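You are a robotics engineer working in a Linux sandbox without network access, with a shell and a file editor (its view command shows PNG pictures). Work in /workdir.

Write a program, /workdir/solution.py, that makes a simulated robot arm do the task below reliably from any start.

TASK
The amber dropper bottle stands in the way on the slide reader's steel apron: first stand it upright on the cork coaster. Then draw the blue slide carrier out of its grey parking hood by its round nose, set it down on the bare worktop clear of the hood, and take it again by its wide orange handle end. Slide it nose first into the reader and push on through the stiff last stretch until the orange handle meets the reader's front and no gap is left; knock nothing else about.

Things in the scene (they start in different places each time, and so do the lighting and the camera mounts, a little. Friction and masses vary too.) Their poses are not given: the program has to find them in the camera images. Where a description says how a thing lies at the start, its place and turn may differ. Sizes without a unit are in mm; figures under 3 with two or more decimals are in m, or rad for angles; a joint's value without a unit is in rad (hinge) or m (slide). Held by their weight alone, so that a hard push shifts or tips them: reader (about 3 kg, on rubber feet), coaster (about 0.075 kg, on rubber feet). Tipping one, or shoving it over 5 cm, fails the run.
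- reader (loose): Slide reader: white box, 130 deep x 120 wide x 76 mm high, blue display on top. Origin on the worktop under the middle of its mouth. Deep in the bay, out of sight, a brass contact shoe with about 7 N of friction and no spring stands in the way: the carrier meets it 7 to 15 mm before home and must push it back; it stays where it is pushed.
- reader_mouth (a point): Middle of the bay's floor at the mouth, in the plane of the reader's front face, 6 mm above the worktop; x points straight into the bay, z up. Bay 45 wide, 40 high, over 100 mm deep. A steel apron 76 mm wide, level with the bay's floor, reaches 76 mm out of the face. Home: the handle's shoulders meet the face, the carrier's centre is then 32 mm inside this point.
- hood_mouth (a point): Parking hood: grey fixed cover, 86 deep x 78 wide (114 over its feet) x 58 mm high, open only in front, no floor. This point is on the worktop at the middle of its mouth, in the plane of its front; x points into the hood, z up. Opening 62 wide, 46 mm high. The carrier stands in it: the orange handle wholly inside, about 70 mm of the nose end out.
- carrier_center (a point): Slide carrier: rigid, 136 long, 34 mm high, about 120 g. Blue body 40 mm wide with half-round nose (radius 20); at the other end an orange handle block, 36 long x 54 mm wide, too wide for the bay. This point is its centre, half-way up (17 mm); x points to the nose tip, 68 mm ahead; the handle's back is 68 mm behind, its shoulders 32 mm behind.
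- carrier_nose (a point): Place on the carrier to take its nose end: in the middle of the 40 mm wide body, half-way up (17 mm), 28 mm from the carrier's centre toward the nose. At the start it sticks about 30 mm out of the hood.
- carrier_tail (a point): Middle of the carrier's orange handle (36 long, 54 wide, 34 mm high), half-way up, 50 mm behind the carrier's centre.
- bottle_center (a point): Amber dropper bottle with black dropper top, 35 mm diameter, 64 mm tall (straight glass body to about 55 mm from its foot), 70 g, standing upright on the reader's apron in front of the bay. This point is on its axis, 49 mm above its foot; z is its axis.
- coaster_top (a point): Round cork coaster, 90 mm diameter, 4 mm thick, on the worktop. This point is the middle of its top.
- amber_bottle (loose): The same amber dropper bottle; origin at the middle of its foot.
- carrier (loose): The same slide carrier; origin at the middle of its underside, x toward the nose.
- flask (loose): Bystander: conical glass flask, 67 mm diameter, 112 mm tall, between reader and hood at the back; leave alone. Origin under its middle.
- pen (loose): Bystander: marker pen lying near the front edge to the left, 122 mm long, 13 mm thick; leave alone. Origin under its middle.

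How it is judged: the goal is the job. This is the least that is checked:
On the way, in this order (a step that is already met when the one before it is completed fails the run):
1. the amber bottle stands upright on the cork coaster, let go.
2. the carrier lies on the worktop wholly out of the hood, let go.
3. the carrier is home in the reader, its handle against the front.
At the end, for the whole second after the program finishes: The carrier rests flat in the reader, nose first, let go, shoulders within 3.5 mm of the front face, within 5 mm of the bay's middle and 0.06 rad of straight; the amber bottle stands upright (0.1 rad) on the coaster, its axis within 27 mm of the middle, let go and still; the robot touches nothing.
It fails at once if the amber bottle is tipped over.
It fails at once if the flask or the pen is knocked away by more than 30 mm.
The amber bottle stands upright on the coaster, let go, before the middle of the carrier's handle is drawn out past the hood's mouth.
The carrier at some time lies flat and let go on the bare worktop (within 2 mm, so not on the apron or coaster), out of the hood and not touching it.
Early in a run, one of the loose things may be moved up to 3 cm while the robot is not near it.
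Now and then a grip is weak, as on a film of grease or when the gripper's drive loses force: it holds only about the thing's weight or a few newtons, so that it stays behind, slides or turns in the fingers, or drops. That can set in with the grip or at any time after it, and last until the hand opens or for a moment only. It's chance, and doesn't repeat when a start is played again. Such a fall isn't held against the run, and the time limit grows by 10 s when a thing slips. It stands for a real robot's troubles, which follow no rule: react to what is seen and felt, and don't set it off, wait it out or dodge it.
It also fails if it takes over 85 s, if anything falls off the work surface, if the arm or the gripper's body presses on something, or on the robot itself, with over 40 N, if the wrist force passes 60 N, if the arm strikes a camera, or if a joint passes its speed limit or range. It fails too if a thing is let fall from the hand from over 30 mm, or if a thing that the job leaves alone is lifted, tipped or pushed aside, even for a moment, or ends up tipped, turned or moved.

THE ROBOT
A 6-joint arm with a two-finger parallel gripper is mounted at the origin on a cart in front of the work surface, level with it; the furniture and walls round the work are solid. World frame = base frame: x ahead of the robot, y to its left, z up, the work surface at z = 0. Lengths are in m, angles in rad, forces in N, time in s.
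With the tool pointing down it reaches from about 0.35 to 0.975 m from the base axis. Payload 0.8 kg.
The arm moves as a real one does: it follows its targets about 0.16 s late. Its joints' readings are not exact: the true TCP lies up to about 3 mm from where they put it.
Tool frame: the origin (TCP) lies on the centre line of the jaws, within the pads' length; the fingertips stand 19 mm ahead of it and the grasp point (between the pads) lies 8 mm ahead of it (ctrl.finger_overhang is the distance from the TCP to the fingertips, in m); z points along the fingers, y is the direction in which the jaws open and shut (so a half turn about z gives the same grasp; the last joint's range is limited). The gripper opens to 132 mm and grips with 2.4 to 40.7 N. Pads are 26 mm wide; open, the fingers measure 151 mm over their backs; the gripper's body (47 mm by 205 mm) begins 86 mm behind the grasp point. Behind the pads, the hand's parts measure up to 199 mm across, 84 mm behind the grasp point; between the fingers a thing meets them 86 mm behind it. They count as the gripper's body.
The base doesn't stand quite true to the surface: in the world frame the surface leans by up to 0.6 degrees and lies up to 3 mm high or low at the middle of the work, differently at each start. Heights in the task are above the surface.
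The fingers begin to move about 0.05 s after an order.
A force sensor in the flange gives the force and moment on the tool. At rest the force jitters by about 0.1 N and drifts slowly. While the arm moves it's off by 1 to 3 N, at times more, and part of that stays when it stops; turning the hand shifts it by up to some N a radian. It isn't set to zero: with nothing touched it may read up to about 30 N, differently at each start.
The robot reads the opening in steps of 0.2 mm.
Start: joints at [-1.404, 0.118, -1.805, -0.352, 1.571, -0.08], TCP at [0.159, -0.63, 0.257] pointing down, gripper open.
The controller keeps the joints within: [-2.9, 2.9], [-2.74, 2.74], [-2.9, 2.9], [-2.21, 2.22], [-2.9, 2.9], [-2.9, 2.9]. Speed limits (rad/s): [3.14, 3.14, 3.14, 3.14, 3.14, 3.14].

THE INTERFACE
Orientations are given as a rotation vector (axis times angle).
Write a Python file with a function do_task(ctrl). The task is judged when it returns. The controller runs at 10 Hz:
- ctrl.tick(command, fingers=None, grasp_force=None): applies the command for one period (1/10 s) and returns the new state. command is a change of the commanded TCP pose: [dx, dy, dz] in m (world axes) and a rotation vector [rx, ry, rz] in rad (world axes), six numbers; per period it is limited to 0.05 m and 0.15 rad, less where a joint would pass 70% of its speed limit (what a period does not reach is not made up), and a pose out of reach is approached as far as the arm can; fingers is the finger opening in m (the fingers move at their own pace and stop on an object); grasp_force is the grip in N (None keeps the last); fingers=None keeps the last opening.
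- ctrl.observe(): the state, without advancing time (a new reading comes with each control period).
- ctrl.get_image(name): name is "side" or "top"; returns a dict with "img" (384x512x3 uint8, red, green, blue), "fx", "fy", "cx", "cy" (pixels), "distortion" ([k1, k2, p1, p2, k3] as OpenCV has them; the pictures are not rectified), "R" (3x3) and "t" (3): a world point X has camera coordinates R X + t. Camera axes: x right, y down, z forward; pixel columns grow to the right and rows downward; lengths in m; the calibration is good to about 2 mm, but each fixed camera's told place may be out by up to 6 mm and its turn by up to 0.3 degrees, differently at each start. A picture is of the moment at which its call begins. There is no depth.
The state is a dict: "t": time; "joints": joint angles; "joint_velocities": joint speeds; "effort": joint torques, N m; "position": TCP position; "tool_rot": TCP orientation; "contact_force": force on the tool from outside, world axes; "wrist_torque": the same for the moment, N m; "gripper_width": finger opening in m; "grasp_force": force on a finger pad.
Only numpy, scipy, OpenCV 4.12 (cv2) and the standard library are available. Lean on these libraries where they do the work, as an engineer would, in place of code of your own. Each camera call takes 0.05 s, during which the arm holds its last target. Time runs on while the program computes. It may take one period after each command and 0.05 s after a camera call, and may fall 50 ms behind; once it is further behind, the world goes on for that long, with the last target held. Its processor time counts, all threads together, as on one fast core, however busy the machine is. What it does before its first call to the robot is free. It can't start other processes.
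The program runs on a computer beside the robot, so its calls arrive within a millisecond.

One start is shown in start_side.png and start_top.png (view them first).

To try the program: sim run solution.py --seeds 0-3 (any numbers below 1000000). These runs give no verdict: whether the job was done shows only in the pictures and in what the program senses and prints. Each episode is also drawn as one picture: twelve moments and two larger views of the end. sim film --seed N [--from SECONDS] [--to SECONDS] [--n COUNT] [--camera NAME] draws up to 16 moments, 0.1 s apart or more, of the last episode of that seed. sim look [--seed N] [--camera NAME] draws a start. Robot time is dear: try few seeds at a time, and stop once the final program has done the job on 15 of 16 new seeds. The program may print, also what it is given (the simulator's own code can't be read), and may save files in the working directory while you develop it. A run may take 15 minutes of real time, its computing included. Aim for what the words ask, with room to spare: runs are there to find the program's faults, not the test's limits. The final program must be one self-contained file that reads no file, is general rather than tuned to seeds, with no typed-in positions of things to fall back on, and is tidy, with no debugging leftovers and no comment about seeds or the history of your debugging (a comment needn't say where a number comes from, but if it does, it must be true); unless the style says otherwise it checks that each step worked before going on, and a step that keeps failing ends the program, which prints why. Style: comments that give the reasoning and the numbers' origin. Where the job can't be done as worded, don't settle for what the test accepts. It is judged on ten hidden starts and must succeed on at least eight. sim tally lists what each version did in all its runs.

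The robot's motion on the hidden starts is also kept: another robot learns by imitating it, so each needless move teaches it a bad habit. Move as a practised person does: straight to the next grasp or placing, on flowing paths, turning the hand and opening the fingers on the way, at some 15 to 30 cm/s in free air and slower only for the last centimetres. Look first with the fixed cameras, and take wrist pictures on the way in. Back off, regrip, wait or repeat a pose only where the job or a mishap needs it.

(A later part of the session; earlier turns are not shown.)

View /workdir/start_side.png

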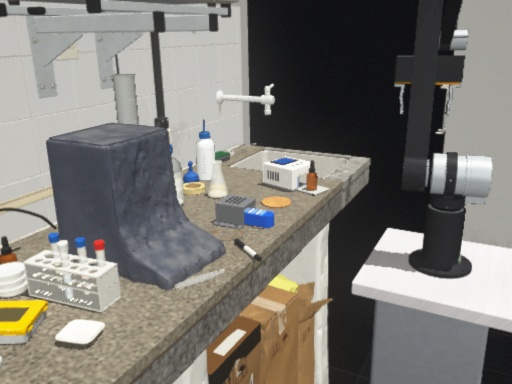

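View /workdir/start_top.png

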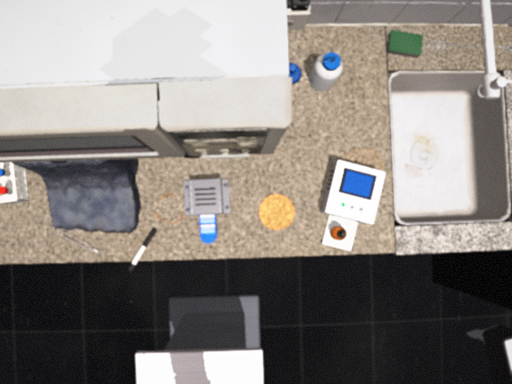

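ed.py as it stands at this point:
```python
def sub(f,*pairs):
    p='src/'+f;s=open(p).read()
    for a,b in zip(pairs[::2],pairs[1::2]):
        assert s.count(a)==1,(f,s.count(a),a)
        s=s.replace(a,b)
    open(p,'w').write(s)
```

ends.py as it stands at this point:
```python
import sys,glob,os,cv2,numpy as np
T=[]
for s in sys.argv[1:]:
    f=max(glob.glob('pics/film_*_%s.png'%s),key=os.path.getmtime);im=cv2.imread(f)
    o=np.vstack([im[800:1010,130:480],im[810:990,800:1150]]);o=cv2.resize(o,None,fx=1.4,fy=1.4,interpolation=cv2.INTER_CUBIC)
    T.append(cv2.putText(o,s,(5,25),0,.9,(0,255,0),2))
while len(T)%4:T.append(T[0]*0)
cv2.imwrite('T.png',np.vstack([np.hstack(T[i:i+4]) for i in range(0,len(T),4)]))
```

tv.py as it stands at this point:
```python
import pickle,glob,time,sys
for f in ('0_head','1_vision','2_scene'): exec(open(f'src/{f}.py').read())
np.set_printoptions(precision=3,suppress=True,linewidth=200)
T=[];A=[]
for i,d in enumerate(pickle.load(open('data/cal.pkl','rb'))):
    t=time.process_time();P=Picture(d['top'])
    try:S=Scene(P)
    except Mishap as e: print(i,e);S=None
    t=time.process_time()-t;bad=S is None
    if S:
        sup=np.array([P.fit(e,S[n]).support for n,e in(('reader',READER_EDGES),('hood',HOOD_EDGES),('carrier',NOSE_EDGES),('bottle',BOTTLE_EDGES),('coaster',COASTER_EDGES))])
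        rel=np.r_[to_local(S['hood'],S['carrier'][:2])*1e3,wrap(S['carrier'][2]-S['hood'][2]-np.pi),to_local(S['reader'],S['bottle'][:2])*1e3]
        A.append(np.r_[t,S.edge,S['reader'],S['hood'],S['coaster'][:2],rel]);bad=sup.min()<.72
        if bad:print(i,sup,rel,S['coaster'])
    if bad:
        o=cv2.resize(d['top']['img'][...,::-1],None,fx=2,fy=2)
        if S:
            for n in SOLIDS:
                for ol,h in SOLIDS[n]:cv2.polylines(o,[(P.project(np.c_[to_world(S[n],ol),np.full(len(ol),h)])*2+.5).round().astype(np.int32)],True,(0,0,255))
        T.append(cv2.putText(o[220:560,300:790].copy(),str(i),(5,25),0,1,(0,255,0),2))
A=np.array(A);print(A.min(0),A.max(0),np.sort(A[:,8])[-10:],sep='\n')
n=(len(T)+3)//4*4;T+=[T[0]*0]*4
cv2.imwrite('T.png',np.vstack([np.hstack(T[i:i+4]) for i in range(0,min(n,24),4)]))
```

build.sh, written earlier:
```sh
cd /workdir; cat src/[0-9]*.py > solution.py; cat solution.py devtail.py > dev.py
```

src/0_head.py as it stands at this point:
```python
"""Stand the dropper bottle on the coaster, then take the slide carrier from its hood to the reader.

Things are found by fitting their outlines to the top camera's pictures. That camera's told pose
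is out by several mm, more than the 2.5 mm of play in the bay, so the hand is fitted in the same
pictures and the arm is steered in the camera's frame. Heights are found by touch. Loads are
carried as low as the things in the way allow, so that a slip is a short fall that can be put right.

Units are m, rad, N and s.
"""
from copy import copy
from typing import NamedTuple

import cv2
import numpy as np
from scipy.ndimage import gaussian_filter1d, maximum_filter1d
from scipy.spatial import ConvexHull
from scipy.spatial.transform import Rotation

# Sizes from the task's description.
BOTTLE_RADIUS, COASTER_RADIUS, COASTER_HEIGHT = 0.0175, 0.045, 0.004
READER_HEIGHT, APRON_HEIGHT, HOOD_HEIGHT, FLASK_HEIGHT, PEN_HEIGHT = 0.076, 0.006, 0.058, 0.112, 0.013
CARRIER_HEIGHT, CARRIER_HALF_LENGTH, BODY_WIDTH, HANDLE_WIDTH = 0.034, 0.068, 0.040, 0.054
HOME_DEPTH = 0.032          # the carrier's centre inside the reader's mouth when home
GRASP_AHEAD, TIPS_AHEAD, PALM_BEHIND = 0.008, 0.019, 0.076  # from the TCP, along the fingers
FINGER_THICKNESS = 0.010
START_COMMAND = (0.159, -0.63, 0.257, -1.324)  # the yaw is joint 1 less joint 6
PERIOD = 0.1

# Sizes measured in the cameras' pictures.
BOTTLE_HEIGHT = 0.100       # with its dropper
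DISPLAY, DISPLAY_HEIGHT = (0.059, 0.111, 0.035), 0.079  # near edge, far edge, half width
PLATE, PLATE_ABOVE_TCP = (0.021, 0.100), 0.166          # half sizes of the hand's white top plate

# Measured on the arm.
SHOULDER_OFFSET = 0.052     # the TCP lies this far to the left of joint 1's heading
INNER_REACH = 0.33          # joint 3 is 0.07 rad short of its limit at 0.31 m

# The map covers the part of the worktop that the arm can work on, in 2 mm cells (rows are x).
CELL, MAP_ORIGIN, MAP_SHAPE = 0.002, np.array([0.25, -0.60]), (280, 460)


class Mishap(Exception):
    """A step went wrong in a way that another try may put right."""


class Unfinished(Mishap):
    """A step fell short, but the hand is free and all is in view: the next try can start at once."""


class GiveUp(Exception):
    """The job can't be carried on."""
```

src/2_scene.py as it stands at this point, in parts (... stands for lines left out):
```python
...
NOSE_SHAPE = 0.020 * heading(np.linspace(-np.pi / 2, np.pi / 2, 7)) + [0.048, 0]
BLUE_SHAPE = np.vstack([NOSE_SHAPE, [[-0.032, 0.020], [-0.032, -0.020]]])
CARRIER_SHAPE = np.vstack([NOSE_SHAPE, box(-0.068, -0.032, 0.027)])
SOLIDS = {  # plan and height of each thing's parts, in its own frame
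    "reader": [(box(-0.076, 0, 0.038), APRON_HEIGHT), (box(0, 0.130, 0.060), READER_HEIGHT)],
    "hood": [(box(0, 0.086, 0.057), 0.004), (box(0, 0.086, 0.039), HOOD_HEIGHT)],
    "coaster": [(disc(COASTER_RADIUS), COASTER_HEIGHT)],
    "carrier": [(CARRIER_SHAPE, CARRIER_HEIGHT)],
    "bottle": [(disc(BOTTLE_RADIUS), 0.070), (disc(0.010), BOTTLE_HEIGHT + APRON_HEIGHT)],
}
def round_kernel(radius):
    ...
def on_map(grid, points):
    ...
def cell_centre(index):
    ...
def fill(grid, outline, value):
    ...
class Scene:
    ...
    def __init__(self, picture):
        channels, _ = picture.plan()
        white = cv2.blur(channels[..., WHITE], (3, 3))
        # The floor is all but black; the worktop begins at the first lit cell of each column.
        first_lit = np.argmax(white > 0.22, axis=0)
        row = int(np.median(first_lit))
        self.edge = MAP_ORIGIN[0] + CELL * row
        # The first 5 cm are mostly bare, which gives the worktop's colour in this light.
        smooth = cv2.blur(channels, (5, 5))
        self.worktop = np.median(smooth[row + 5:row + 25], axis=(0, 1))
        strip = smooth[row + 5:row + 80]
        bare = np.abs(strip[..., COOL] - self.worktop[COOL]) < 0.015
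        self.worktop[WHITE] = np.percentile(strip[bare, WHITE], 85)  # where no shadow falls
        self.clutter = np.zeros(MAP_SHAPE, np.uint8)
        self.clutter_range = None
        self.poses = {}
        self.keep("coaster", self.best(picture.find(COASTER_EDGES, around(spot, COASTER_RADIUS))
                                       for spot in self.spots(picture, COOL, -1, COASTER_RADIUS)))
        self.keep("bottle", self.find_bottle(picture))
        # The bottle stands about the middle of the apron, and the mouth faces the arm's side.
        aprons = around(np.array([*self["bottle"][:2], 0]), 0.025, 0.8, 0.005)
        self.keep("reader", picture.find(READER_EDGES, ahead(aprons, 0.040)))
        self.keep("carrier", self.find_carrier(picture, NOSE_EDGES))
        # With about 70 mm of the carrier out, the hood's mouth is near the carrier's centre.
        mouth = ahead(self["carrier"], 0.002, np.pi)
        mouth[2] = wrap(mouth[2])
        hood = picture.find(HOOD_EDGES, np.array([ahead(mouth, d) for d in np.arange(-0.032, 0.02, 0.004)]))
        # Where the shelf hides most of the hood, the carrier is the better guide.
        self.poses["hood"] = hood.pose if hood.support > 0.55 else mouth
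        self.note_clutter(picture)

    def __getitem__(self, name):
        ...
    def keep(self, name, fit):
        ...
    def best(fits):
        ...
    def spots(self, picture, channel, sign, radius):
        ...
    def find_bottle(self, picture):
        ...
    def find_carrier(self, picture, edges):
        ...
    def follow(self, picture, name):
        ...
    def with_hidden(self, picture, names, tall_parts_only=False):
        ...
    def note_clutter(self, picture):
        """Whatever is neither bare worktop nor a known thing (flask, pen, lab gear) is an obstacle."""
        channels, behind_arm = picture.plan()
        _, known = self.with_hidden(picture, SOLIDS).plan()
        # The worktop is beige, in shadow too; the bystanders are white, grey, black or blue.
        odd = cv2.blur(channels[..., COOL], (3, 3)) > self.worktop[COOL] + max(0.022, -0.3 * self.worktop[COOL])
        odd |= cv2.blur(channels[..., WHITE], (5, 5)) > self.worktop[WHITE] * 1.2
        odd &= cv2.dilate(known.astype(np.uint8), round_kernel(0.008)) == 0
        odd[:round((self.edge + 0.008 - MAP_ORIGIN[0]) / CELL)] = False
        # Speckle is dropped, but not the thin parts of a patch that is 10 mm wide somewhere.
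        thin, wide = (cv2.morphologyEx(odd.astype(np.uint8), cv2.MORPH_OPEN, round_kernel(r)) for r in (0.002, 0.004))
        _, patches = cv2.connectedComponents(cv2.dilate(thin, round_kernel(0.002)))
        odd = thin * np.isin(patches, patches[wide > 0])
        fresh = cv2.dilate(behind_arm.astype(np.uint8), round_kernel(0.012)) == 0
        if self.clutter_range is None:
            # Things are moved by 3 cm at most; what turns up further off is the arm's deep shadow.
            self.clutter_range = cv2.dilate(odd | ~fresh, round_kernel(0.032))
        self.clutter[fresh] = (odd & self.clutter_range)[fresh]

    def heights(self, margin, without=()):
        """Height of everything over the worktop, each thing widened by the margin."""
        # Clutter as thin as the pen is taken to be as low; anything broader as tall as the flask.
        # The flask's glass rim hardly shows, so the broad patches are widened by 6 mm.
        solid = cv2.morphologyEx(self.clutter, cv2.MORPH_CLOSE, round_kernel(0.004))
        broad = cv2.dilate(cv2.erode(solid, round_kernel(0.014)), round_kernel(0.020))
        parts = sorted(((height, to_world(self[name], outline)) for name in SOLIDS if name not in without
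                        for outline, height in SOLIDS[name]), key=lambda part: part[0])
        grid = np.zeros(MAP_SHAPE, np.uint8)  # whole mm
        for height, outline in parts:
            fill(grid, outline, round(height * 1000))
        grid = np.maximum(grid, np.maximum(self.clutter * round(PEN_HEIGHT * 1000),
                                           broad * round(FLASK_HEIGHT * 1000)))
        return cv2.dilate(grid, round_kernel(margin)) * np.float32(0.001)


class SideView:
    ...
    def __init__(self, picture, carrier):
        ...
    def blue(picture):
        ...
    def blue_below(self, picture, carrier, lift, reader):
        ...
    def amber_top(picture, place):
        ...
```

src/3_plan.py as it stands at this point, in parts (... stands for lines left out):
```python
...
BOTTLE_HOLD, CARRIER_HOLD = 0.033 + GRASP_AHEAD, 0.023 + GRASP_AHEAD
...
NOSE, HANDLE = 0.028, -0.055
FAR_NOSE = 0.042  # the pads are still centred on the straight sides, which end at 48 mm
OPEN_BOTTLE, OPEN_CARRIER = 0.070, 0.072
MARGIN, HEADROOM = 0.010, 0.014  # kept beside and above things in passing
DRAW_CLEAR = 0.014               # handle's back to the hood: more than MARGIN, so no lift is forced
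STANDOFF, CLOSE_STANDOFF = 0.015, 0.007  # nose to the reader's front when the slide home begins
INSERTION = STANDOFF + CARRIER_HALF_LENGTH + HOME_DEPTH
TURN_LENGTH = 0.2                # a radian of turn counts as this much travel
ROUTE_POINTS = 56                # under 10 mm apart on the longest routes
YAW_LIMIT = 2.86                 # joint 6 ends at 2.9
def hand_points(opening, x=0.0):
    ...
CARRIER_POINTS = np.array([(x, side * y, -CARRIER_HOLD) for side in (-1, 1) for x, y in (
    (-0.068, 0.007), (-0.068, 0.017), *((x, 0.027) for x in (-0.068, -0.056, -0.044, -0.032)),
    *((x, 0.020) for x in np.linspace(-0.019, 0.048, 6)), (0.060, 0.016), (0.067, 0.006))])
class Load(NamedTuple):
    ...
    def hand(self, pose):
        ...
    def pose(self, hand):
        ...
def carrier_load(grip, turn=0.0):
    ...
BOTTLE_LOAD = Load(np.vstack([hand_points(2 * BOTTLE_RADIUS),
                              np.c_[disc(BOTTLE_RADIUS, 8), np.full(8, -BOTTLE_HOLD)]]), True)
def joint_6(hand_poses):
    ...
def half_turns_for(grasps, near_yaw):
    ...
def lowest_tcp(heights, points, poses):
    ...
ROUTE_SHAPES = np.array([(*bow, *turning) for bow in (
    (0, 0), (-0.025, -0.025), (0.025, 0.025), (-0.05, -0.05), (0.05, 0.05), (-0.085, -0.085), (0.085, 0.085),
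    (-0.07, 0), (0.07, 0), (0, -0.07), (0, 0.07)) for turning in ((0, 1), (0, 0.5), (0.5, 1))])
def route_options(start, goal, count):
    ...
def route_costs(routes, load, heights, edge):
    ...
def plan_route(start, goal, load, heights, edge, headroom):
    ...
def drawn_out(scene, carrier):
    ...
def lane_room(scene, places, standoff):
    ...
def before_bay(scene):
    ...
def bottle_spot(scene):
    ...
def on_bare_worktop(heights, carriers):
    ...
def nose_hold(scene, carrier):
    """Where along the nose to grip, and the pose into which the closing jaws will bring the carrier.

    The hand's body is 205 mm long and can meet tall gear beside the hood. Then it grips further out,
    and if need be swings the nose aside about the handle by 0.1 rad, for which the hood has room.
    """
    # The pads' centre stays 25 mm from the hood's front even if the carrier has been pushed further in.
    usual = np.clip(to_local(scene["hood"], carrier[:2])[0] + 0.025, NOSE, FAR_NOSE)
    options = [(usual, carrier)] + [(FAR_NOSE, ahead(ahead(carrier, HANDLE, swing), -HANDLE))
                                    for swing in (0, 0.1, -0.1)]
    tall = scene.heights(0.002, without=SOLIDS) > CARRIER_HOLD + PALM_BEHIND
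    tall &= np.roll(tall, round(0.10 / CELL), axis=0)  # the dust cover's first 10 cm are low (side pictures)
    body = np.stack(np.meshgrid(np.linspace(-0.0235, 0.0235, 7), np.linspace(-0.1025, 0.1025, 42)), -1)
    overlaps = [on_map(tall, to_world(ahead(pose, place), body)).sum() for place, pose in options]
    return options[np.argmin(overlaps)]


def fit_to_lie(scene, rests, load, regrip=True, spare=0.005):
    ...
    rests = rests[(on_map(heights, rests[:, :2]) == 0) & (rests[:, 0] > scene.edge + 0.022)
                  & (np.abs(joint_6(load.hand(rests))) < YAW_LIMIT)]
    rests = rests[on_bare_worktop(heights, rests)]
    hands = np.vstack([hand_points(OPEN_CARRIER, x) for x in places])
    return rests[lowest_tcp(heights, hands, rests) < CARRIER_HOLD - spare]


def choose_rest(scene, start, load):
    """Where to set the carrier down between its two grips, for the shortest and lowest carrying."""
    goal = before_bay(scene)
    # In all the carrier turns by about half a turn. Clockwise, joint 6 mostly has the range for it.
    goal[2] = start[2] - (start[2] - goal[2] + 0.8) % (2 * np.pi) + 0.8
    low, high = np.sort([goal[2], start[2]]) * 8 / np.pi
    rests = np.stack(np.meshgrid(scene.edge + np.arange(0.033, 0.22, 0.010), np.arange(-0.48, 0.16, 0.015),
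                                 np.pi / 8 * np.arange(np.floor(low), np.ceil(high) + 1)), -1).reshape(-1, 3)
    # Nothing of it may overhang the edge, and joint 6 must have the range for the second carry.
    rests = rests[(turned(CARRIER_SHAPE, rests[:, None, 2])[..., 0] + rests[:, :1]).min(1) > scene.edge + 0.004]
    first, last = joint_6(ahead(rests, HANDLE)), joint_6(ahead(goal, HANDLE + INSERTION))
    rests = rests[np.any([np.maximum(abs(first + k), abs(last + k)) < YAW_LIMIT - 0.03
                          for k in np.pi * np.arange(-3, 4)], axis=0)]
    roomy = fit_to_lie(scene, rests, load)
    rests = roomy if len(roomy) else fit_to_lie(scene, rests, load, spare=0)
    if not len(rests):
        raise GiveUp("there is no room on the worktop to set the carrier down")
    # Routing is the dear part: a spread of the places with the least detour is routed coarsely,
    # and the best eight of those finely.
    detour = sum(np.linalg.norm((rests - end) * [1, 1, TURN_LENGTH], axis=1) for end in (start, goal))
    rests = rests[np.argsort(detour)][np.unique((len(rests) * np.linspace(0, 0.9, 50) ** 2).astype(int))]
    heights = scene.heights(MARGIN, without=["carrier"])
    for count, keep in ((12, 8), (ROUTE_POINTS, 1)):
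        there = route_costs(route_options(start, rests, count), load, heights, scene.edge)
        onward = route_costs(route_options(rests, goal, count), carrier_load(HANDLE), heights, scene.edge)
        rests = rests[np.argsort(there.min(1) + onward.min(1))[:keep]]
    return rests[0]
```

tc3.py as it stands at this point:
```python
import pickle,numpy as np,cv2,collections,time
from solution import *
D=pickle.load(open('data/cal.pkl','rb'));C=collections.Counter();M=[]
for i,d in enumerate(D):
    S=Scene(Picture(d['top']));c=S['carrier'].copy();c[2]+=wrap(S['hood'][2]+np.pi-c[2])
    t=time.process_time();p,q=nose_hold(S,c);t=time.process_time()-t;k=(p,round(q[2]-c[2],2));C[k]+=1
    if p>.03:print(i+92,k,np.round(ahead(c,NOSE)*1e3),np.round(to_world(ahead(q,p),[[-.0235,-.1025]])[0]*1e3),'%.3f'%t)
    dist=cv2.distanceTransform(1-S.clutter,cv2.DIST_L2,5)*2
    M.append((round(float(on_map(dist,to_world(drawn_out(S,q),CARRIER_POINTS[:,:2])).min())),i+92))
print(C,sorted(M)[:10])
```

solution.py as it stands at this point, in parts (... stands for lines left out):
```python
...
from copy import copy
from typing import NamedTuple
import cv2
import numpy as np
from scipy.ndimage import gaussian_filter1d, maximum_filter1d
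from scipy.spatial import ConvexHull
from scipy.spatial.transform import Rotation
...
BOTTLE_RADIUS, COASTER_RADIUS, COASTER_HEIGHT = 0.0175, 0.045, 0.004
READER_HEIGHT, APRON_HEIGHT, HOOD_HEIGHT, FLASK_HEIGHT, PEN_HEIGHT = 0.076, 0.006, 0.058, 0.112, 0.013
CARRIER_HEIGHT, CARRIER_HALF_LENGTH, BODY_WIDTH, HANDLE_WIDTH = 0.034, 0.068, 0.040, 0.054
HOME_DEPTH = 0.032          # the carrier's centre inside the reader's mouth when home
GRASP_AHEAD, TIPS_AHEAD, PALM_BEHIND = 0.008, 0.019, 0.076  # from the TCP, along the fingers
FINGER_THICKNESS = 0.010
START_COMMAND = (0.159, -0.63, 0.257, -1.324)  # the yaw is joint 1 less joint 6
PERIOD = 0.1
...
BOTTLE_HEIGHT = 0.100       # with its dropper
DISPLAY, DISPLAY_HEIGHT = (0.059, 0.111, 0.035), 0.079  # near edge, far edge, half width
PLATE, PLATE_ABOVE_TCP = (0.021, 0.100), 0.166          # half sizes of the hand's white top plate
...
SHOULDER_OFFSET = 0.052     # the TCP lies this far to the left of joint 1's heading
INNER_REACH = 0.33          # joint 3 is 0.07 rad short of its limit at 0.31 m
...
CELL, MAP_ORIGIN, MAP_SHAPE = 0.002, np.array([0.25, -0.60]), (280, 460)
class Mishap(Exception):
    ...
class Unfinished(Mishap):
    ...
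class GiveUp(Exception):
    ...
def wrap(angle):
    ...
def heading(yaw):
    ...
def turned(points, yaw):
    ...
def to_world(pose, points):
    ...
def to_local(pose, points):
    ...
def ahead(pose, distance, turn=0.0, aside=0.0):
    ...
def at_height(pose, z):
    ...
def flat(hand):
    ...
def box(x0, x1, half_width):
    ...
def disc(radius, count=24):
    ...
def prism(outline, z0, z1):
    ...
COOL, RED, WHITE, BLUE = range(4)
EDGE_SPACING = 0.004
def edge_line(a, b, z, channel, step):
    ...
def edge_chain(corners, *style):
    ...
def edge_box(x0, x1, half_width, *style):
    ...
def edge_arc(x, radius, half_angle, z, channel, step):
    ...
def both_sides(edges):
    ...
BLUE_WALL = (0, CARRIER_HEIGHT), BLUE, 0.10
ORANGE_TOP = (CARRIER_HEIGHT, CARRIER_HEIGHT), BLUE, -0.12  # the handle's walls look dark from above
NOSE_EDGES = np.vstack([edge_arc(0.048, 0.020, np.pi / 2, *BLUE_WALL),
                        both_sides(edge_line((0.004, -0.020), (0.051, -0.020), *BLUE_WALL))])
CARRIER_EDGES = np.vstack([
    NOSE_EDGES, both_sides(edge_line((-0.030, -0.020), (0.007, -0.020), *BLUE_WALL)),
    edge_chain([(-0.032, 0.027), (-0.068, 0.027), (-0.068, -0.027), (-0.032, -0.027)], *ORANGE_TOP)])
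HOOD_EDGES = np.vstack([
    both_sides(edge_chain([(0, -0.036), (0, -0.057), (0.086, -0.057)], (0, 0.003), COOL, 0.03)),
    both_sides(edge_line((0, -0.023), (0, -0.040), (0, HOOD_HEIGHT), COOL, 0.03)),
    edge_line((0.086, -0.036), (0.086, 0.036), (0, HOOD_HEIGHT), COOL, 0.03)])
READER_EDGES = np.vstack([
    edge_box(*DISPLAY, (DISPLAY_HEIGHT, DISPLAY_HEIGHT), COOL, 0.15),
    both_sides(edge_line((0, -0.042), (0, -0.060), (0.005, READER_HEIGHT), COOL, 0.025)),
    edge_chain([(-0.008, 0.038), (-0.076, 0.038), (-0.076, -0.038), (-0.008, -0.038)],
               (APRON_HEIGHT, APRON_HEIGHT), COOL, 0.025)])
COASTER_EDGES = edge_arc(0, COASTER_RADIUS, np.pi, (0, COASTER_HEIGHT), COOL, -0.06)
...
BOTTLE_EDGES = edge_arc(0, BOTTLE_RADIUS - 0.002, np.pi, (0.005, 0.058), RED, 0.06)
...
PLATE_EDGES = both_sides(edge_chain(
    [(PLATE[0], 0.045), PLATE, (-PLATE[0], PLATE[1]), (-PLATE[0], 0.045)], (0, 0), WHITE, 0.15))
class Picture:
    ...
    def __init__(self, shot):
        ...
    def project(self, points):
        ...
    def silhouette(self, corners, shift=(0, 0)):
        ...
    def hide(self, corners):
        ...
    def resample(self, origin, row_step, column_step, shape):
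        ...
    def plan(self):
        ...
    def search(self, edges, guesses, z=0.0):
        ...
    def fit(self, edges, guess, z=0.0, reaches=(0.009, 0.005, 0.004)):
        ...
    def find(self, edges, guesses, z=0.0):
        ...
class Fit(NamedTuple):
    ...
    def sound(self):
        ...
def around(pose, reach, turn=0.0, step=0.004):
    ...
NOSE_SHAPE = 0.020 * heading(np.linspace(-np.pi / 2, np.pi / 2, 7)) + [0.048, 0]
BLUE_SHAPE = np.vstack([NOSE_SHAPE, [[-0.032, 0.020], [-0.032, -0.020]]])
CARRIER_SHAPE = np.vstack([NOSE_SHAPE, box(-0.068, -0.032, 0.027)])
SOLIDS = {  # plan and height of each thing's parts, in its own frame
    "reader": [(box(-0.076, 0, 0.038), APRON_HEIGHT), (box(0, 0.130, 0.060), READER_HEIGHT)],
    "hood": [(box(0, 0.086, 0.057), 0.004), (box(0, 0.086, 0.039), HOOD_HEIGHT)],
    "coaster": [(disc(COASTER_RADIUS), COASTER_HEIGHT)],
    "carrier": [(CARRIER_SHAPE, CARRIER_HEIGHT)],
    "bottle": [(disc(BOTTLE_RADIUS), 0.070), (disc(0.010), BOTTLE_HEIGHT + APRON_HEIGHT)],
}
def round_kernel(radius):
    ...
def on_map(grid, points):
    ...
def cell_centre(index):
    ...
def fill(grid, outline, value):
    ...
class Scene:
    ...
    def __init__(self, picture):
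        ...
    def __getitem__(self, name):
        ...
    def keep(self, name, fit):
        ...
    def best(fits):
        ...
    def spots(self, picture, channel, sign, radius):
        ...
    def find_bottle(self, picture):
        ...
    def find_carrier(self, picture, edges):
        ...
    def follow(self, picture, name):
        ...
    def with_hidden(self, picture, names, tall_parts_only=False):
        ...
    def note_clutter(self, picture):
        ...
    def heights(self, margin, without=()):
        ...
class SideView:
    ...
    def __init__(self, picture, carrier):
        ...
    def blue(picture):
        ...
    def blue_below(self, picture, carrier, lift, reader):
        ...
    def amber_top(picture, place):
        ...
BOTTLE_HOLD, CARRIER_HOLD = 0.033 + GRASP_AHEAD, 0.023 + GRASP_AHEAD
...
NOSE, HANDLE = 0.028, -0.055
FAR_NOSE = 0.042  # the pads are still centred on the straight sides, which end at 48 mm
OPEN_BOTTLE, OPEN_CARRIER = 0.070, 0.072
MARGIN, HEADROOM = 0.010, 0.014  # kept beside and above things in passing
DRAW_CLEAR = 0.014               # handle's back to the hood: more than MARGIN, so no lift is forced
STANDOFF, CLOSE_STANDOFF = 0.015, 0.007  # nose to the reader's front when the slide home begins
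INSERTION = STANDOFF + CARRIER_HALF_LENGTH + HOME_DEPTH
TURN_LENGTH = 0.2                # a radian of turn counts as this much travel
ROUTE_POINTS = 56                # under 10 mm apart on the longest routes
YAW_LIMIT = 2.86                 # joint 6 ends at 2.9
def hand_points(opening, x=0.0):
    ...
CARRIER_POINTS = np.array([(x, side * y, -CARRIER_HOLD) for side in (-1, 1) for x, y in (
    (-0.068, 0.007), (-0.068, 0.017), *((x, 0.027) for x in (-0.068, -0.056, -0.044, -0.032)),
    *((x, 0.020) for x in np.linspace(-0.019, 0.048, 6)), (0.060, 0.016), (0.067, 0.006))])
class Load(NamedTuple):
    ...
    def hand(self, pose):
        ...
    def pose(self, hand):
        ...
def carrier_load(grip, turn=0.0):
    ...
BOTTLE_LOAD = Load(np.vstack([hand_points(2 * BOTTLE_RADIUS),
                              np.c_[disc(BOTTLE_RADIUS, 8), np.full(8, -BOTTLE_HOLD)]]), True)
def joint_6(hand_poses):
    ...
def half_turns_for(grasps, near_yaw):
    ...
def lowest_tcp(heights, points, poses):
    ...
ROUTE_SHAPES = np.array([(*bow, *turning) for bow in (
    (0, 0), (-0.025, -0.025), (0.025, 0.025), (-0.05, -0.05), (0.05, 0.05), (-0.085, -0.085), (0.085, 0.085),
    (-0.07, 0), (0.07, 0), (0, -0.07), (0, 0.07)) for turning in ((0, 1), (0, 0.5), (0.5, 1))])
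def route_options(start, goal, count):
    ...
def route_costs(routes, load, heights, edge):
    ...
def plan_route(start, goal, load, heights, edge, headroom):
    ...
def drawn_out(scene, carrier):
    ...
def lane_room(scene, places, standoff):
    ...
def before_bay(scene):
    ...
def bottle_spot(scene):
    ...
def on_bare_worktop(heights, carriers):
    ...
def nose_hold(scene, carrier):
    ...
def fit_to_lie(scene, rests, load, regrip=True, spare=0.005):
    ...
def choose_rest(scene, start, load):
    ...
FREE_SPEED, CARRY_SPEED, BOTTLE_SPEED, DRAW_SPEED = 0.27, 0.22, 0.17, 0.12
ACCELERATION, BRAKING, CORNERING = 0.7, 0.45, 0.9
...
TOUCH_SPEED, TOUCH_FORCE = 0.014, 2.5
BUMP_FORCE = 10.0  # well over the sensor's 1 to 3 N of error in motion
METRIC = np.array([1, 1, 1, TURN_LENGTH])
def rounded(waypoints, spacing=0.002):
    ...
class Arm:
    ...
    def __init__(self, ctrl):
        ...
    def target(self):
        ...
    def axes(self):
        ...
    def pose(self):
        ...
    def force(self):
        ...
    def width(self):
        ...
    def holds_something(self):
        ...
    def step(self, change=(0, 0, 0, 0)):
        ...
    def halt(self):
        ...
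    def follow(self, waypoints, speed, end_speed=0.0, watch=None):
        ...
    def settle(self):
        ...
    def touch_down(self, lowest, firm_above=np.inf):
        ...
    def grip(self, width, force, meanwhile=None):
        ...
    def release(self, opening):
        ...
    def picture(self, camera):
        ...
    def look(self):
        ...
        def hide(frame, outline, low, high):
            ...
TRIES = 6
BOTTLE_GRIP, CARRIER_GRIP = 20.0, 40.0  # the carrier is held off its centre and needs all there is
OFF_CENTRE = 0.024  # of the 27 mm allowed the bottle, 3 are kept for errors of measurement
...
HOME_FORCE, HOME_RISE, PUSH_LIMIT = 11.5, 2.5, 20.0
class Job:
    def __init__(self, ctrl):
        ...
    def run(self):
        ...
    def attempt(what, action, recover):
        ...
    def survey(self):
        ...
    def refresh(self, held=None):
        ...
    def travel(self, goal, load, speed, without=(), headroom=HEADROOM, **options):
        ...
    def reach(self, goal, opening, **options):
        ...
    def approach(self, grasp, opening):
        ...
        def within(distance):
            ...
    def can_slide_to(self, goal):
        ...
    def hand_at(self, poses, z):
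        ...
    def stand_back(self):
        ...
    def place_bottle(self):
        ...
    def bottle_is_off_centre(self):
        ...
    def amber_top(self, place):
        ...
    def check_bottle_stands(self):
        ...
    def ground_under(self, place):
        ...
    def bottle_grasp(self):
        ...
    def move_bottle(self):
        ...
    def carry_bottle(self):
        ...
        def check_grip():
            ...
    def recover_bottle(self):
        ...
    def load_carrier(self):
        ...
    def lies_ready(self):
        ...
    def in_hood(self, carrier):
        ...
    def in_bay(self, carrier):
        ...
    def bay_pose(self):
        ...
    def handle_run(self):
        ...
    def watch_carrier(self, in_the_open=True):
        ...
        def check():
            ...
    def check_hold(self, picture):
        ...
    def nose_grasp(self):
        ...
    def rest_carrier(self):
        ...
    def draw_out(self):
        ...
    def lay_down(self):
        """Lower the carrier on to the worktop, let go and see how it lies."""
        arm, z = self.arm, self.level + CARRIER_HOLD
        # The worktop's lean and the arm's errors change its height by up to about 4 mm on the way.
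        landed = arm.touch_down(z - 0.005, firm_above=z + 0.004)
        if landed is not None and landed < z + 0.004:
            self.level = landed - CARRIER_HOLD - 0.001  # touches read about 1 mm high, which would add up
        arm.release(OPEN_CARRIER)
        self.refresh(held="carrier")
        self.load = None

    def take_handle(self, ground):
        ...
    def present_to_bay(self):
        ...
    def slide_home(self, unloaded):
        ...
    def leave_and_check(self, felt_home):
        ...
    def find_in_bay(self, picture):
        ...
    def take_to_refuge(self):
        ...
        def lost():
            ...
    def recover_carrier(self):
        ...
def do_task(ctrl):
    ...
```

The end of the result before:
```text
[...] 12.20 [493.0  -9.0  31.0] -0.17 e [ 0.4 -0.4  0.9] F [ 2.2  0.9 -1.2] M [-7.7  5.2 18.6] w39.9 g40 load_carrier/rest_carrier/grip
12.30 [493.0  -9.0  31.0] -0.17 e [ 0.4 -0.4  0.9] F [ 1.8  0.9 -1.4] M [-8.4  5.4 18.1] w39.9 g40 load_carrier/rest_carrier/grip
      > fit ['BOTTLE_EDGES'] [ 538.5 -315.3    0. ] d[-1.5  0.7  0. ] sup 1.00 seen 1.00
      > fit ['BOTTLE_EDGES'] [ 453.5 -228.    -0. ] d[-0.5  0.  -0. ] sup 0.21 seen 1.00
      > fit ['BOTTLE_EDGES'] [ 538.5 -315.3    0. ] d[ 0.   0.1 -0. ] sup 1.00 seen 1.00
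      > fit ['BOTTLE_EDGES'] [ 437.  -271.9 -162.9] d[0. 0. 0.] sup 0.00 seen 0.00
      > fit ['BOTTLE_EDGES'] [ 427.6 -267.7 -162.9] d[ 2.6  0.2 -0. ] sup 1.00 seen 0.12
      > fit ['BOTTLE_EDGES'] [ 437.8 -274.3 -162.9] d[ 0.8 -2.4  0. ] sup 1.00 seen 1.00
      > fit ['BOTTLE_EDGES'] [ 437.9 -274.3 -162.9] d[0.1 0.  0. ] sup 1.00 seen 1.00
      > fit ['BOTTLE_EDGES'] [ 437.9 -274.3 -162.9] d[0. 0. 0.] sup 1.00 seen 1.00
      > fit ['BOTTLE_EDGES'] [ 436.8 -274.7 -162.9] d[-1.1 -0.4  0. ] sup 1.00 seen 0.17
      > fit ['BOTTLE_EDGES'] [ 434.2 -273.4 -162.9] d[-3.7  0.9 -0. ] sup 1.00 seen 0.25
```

```bash
cd /workdir && python3 - <<'E'
from ed import sub
sub('5_job.py','''        landed = arm.touch_down(z - 0.005, firm_above=z + 0.004)
''','''        # In a grip that is still weak it has sunk on to the worktop already.
        landed = arm.touch_down(z if arm.weak_for else z - 0.005, firm_above=z + 0.004)
''')
E
sh build.sh; python3 -m pyflakes solution.py; awk 'length>120{print FILENAME": "FNR}' solution.py; md5sum solution.py; sim run solution.py --seeds 40-43 | grep -v drawn; sim run solution.py --seeds 44-47 | grep -v drawn; python3 ends.py 40 41 42 43 44 45 46 47
```

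View /workdir/T.png

```text
466c10539c369475630fedde6ef88fa4  solution.py
seed 40: ran (24.75 s)
  peaks (forces smoothed over 0.04 s; joint_speed as a share of its limit): {'wrist_N': 12.04, 'joint_speed': 0.36}
  printed:
    The carrier is home (gap seen: 0.7 mm).
seed 41: ran (25.07 s, 0.07 s of it while the program computed)
  peaks (forces smoothed over 0.04 s; joint_speed as a share of its limit): {'wrist_N': 13.0, 'joint_speed': 0.35}
  printed:
    The carrier is home (gap seen: 0.4 mm).
seed 42: ran (23.02 s, 0.07 s of it while the program computed)
  peaks (forces smoothed over 0.04 s; joint_speed as a share of its limit): {'wrist_N': 15.34, 'joint_speed': 0.3}
  printed:
    The carrier is home (gap seen: 0.9 mm).
seed 43: ran (23.5 s)
  peaks (forces smoothed over 0.04 s; joint_speed as a share of its limit): {'wrist_N': 12.48, 'joint_speed': 0.38}
  printed:
    The carrier is home (gap seen: -1.3 mm).
4 run
seed 44: ran (23.87 s, 0.07 s of it while the program computed)
  peaks (forces smoothed over 0.04 s; joint_speed as a share of its limit): {'wrist_N': 13.97, 'joint_speed': 0.28}
  printed:
    The carrier is home (gap seen: 0.3 mm).
seed 45: ran (23.87 s, 0.07 s of it while the program computed)
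  peaks (forces smoothed over 0.04 s; joint_speed as a share of its limit): {'wrist_N': 12.51, 'joint_speed': 0.32}
  printed:
    The carrier is home (gap seen: 0.1 mm).
seed 46: ran (10.4 s)
  peaks (forces smoothed over 0.04 s; joint_speed as a share of its limit): {'wrist_N': 6.19, 'joint_speed': 0.18}
  printed:
    Stopping: there is no room on the worktop to set the carrier down.
seed 47: ran (29.87 s, 0.07 s of it while the program computed)
  peaks (forces smoothed over 0.04 s; joint_speed as a share of its limit): {'wrist_N': 14.31, 'joint_speed': 0.46}
  printed:
    Trying to stand the bottle on the coaster: the grip on the bottle gave way.
    The carrier is home (gap seen: 1.3 mm).
4 run
```

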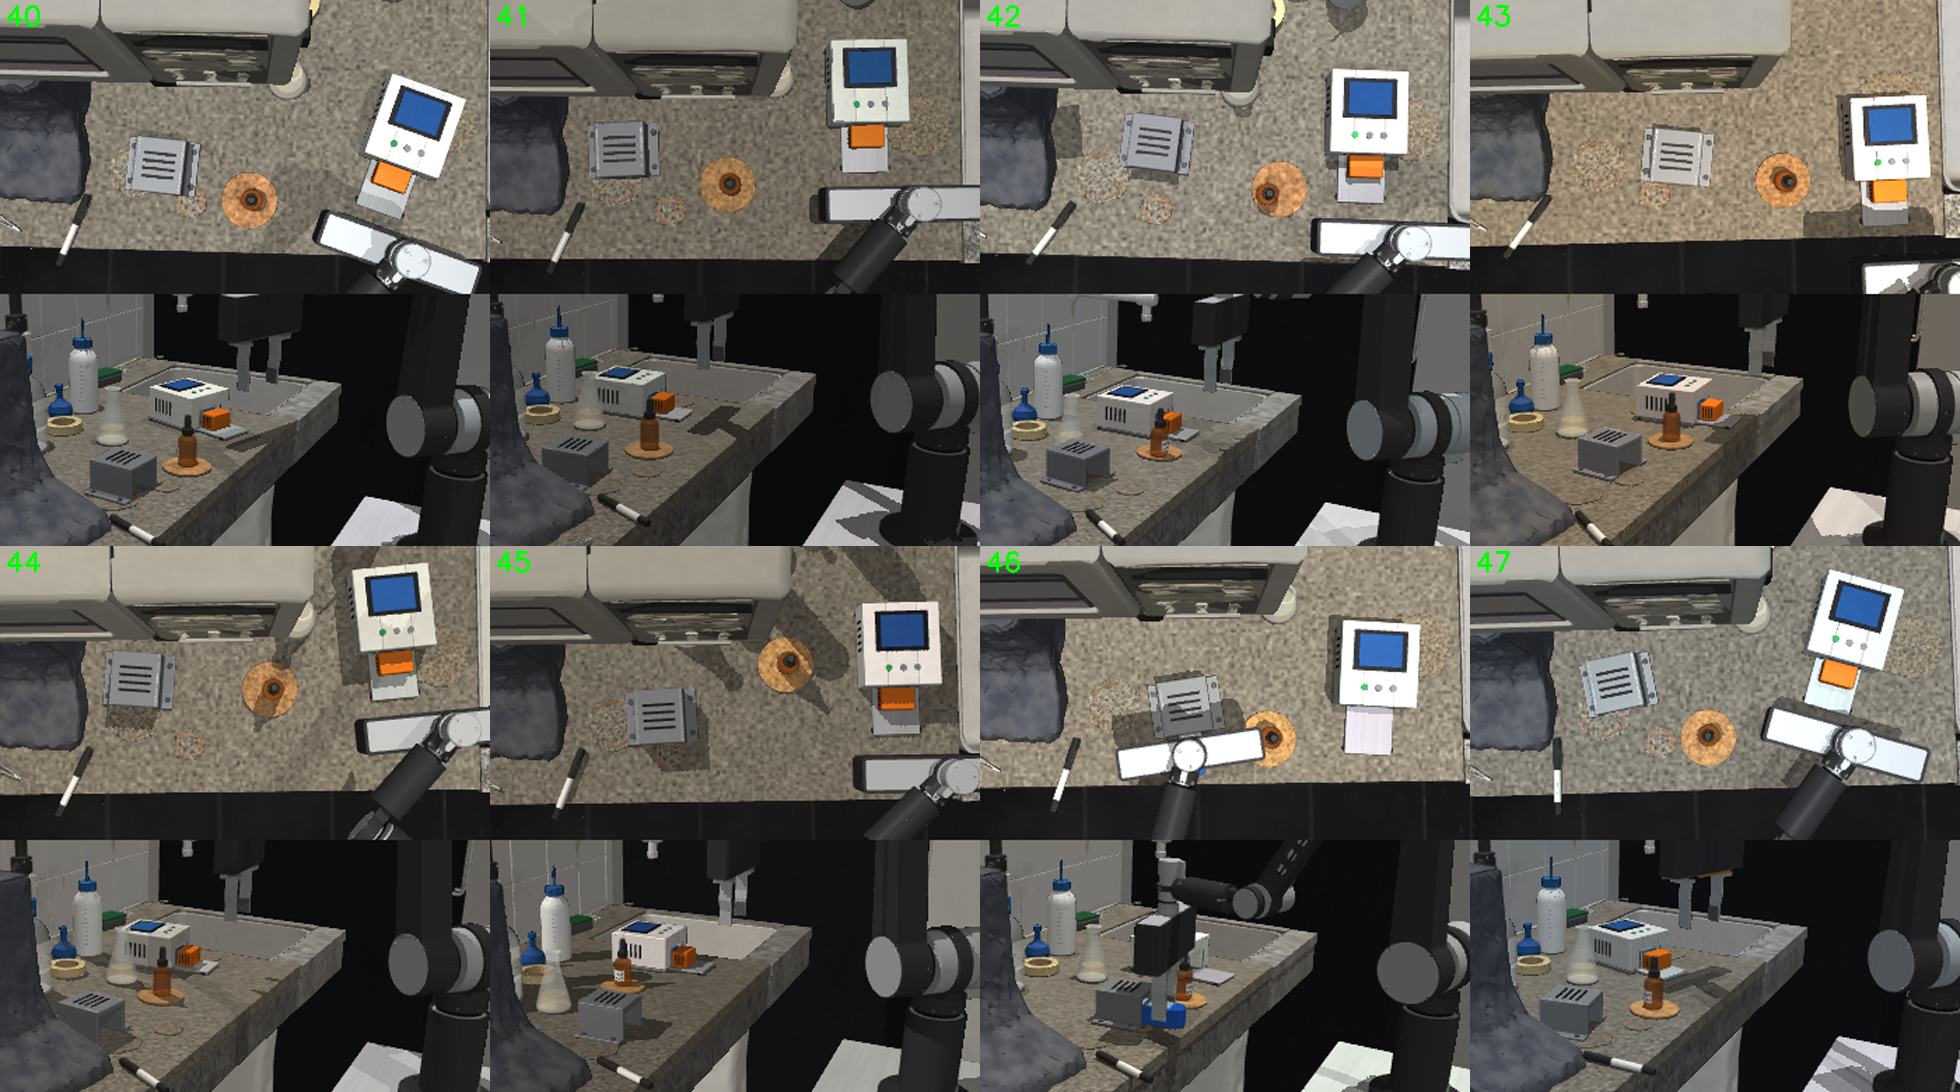

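```bash
cd /workdir && sim run dev.py --seeds 46 | grep log; cat > tr.py <<'E'
import pickle,sys,numpy as np,cv2
import solution as S
log,ims,ev=pickle.load(open('data/r%s.pkl'%sys.argv[1],'rb'))
class C:
    i=0;j=0;st=ims[0][1]
    def observe(s):return s.st
    def tick(s,*a):s.st=log[s.i][2];s.i+=1;return s.st
    def get_image(s,n):
        while ims[s.j][0]!=n:s.j+=1
        s.j+=1;return ims[s.j-1][2]
o=S.choose_rest
def w(*a):
    pickle.dump(a,open('data/args.pkl','wb'));print(a[0].poses,a[0].edge,a[1],a[2][1:])
    h=(np.sqrt(a[0].heights(0)/.112)*255).astype(np.uint8);h[int((a[0].edge-.25)/S.CELL)]=255;cv2.imwrite('T.png',cv2.resize(h[::-1,::-1],None,fx=2,fy=2));sys.exit()
S.choose_rest=w
S.Job(C()).run()
E
python3 tr.py $(ls -t data/r*.pkl | head -1 | cut -c7-10)
```

View /workdir/T.png

```text
    log 5846
Trying to stand the bottle on the coaster: the grip on the bottle gave way.
{'coaster': array([ 4.56426192e-01, -1.91898159e-01,  2.47351660e-16]), 'bottle': array([ 0.45532129, -0.1930174 , -0.06459384]), 'reader': array([ 0.50462207, -0.35638279, -0.06657739]), 'carrier': array([ 0.46659964, -0.06660368, -3.00710143]), 'hood': array([ 0.46651236, -0.06727112,  0.1375902 ])} 0.378 [ 0.38542078 -0.07948186 -3.00439947] (True, np.float64(0.028), 3.141592653589793, 0.0)
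```

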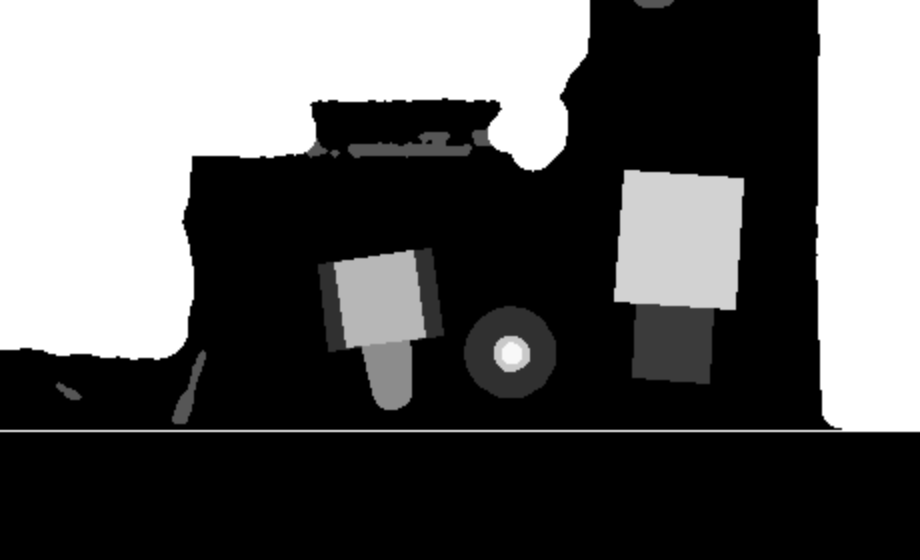

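```bash
cd /workdir && python3 - <<'E'
from ed import sub
sub('0_head.py','''DISPLAY, DISPLAY_HEIGHT''','''COVER_FOOT = 0.185, 0.07    # up to this far from the worktop's edge, the dust cover is no higher than this
DISPLAY, DISPLAY_HEIGHT''')
sub('2_scene.py','''        self.clutter_range = None
''','''        self.clutter_range = self.clutter_heights = None
''','''        self.clutter[fresh] = (odd & self.clutter_range)[fresh]
''','''        self.clutter[fresh] = (odd & self.clutter_range)[fresh]
        # Clutter as thin as the pen is taken to be as low; anything broader as tall as the flask.
        # The flask's glass rim hardly shows, so the broad patches are widened by 6 mm.
        solid = cv2.morphologyEx(self.clutter, cv2.MORPH_CLOSE, round_kernel(0.004))
        broad = cv2.dilate(cv2.erode(solid, round_kernel(0.014)), round_kernel(0.020))
        self.clutter_heights = np.maximum(self.clutter * round(PEN_HEIGHT * 1000), broad * round(FLASK_HEIGHT * 1000))
        # What is over 10 cm square and reaches so far forward is not the flask but the cover's foot.
        foot = cv2.dilate(cv2.erode(broad, np.ones((51, 51), np.uint8)), np.ones((71, 71), np.uint8)) & broad
        foot[round((self.edge + COVER_FOOT[0] - MAP_ORIGIN[0]) / CELL):] = 0
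        self.clutter_heights[foot > 0] = round(COVER_FOOT[1] * 1000)
''','''        # Clutter as thin as the pen is taken to be as low; anything broader as tall as the flask.
        # The flask's glass rim hardly shows, so the broad patches are widened by 6 mm.
        solid = cv2.morphologyEx(self.clutter, cv2.MORPH_CLOSE, round_kernel(0.004))
        broad = cv2.dilate(cv2.erode(solid, round_kernel(0.014)), round_kernel(0.020))
        parts =''','''        parts =''','''        grid = np.maximum(grid, np.maximum(self.clutter * round(PEN_HEIGHT * 1000),
                                           broad * round(FLASK_HEIGHT * 1000)))
        return cv2.dilate(grid, ''','''        return cv2.dilate(np.maximum(grid, self.clutter_heights), ''')
sub('3_plan.py','''    tall &= np.roll(tall, round(0.10 / CELL), axis=0)  # the dust cover's first 10 cm are low (side pictures)
''','')
s=open('src/3_plan.py').read();a=s.index('def choose_rest');b=s.index('    # Routing is the dear')
s=s[:a]+'''def possible_rests(scene, start, goal, load, cramped):
    """Poses at which the carrier can lie between its two grips.

    If cramped, the grid is finer, the hand has no height to spare, and an end may overhang the edge by 15 mm.
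    """
    step, overhang, spare = (0.5, 0.015, 0.0) if cramped else (1.0, -0.004, 0.005)
    low, high = np.sort([goal[2], start[2]]) * 8 / np.pi
    rests = np.stack(np.meshgrid(scene.edge + np.arange(0.033, 0.22, 0.010 * step), np.arange(-0.48, 0.16, 0.015),
                                 np.pi / 8 * np.arange(np.floor(low), np.ceil(high) + 0.1, step)), -1).reshape(-1, 3)
    rests = rests[(turned(CARRIER_SHAPE, rests[:, None, 2])[..., 0] + rests[:, :1]).min(1) > scene.edge - overhang]
    # Joint 6 must have the range for the second carry, with the hand one way round or the other.
    first, last = joint_6(ahead(rests, HANDLE)), joint_6(ahead(goal, HANDLE + INSERTION))
    rests = rests[np.any([np.maximum(abs(first + k), abs(last + k)) < YAW_LIMIT - 0.03
                          for k in np.pi * np.arange(-3, 4)], axis=0)]
    return fit_to_lie(scene, rests, load, spare=spare)


def choose_rest(scene, start, load):
    """Where to set the carrier down between its two grips, for the shortest and lowest carrying."""
    goal = before_bay(scene)
    # In all the carrier turns by about half a turn. Clockwise, joint 6 mostly has the range for it.
    goal[2] = start[2] - (start[2] - goal[2] + 0.8) % (2 * np.pi) + 0.8
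    rests = possible_rests(scene, start, goal, load, cramped=False)
    if not len(rests):
        rests = possible_rests(scene, start, goal, load, cramped=True)
    if not len(rests):
        raise GiveUp("there is no room on the worktop to set the carrier down")
'''+s[b:];open('src/3_plan.py','w').write(s)
E
sh build.sh; python3 tr.py 5846 >/dev/null; cat > tm.py <<'E'
import pickle,numpy as np,copy,time
from solution import *
S,st,l=pickle.load(open('data/args.pkl','rb'));print(choose_rest(S,st,l))
SS=[Scene(Picture(d['top'])) for d in pickle.load(open('data/cal.pkl','rb'))]
def dm(S):
    c=S['coaster'][:2];x,y=to_local(S['hood'],c);a=np.hypot(max(-.07-x,x-.086,0),max(abs(y)-.057,0))
    x,y=to_local(S['reader'],c);return a,np.hypot(max(-.076-x,x-.13,0),max(abs(y)-(.038 if x<0 else .06),0)),np.linalg.norm((S['hood']-S['reader'])[:2])
m=np.min([dm(S) for S in SS],0)-[.01,.01,0];print(m);rng=np.random.default_rng(0);N=[]
while len(N)<1500:
    a,b,c=(SS[i] for i in rng.integers(0,148,3));S=copy(a);S.poses=dict(a.poses,hood=b['hood'],carrier=b['carrier'],coaster=c['coaster']+np.r_[rng.normal(0,.01,2),0])
    if (dm(S)<m).any() or on_map(S.heights(.045,SOLIDS),S['coaster'][:2])>.05:continue
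    S.poses['bottle']=np.r_[bottle_spot(S),0];c=S['carrier'].copy();c[2]%=2*np.pi;st=drawn_out(S,c);g=before_bay(S);l=carrier_load(NOSE,-np.pi)
    n=len(possible_rests(S,st,g,l,False));t=time.process_time();N.append((n,len(possible_rests(S,st,g,l,True)) if n<5 else 999,time.process_time()-t))
N.sort();print([n[:2] for n in N[:30]],max(n[2] for n in N))
E
python3 tm.py; python3 tx.py; python3 tp.py | head -1; python3 tc3.py | cut -c1-100 | head -20; python3 tv.py | tail -12
```

```text
[ 0.471       0.045      -3.14159265]
[0.02572784 0.0379917  0.18916376]
[(0, 260), (1, 260), (2, 401), (3, 44), (3, 279), (5, 999), (6, 999), (6, 999), (6, 999), (7, 999), (7, 999), (8, 999), (8, 999), (10, 999), (10, 999), (10, 999), (10, 999), (11, 999), (12, 999), (12, 999), (12, 999), (13, 999), (14, 999), (14, 999), (14, 999), (14, 999), (15, 999), (15, 999), (15, 999), (15, 999)] 0.017954180000000264
to bottle 10.7/bottle1/208 11.6/bottle1/125 11.6/bottle0/92 11.7/bottle0/121 11.7/bottle1/235 11.8/bottle0/123 11.9/bottle1/224
bottle 10.3/reader1/216 10.4/reader1/133 10.8/reader1/203 12.8/reader1/116 13.0/reader1/102 13.1/reader1/200 13.5/reader1/147
release 22.2/reader1/204 25.4/hood1/189 28.5/reader1/209 29.4/reader1/200 31.1/reader1/138 31.4/reader1/147 32.4/reader1/236
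to nose 10.8/bottle1/118 11.2/hood1/120 11.2/bottle1/123 11.5/hood1/173 11.6/bottle1/128 11.7/hood1/215 11.7/bottle1/141
draw 11.6/bottle0/108 28.9/bottle0/106 34.7/bottle0/208 45.2/bottle0/135 47.3/bottle0/233 49.1/bottle0/226 50.8/bottle0/159
leg1 9.7/hood1/147 10.0/hood1/129 10.5/hood1/157 10.7/hood1/235 10.8/bottle0/111 11.0/hood1/149 11.1/hood1/169
slide 9.5/hood1/126 10.2/hood1/230 10.6/hood1/108 10.8/hood1/232 11.4/hood1/173 11.6/hood1/217 11.6/hood1/133
leg2 6.9/reader1/151 6.9/reader1/239 9.5/bottle0/230 10.3/bottle0/179 10.3/reader1/106 10.9/reader1/168 11.0/bottle0/190
leave 19.2/bottle1/237 22.2/bottle1/229 29.7/bottle0/109 31.5/bottle1/221 33.3/bottle1/108 33.4/bottle1/186 37.4/bottle1/151
[ 93.1 124. ]
[ 0.11   0.02   0.024  0.035 -2.823  0.001  0.027  0.04   0.002  0.022  0.03   0.122  0.182]
172 (0.042, np.float64(0.1)) [  625.    60. -3129.] [623. 155.] 0.000
176 (0.042, np.float64(0.1)) [ 583.   66. 2990.] [597. 159.] 0.000
182 (0.042, np.float64(0.1)) [ 594.   64. 3008.] [606. 158.] 0.000
229 (0.042, np.float64(0.1)) [ 582.   47. 3040.] [592. 141.] 0.000
Counter({(np.float64(0.028), np.float64(0.0)): 122, (0.042, np.float64(0.1)): 4, (np.float64(0.02824
14 [0.975 0.603 1.    0.917 1.   ] [ -1.08   -0.909  -0.026 -32.159  -8.954] [ 0.455 -0.195  0.   ]
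16 [0.942 0.487 1.    1.    1.   ] [  2.     -0.      0.    -43.916 -10.988] [ 0.466 -0.192 -0.   ]
79 [0.95  0.603 1.    0.958 1.   ] [  2.726   0.298   0.013 -40.131  -5.418] [ 0.523 -0.166  0.   ]
80 [0.934 0.192 1.    1.    0.986] [  2.     -0.      0.    -50.157   2.238] [ 0.572 -0.128  0.   ]
84 [0.934 0.256 1.    0.958 1.   ] [  2.     -0.     -0.    -47.594  -9.578] [ 0.533 -0.149 -0.   ]
90 [0.983 0.372 1.    1.    1.   ] [  2.      0.     -0.    -42.863   3.146] [ 0.466 -0.076  0.   ]
107 [0.959 0.962 1.    1.    0.657] [ -1.795   0.278   0.026 -48.92    9.279] [ 0.619 -0.146 -0.   ]
116 [0.992 0.333 1.    1.    1.   ] [  2.      0.     -0.    -36.028  -5.079] [ 0.453 -0.166 -0.   ]
137 [0.942 0.436 1.    1.    0.971] [  2.     -0.     -0.    -39.887   9.967] [ 0.516 -0.191 -0.   ]
[  0.064   0.372   0.476  -0.427  -0.351   0.463  -0.164  -0.248   0.439  -0.288  -6.     -0.934  -0.026 -52.626 -14.578]
[  0.112   0.386   0.639  -0.216   0.087   0.651   0.063   0.247   0.634  -0.049   4.465   2.001   0.041 -31.418  11.561]
[0.57  0.572 0.573 0.573 0.578 0.581 0.582 0.602 0.619 0.634]
```

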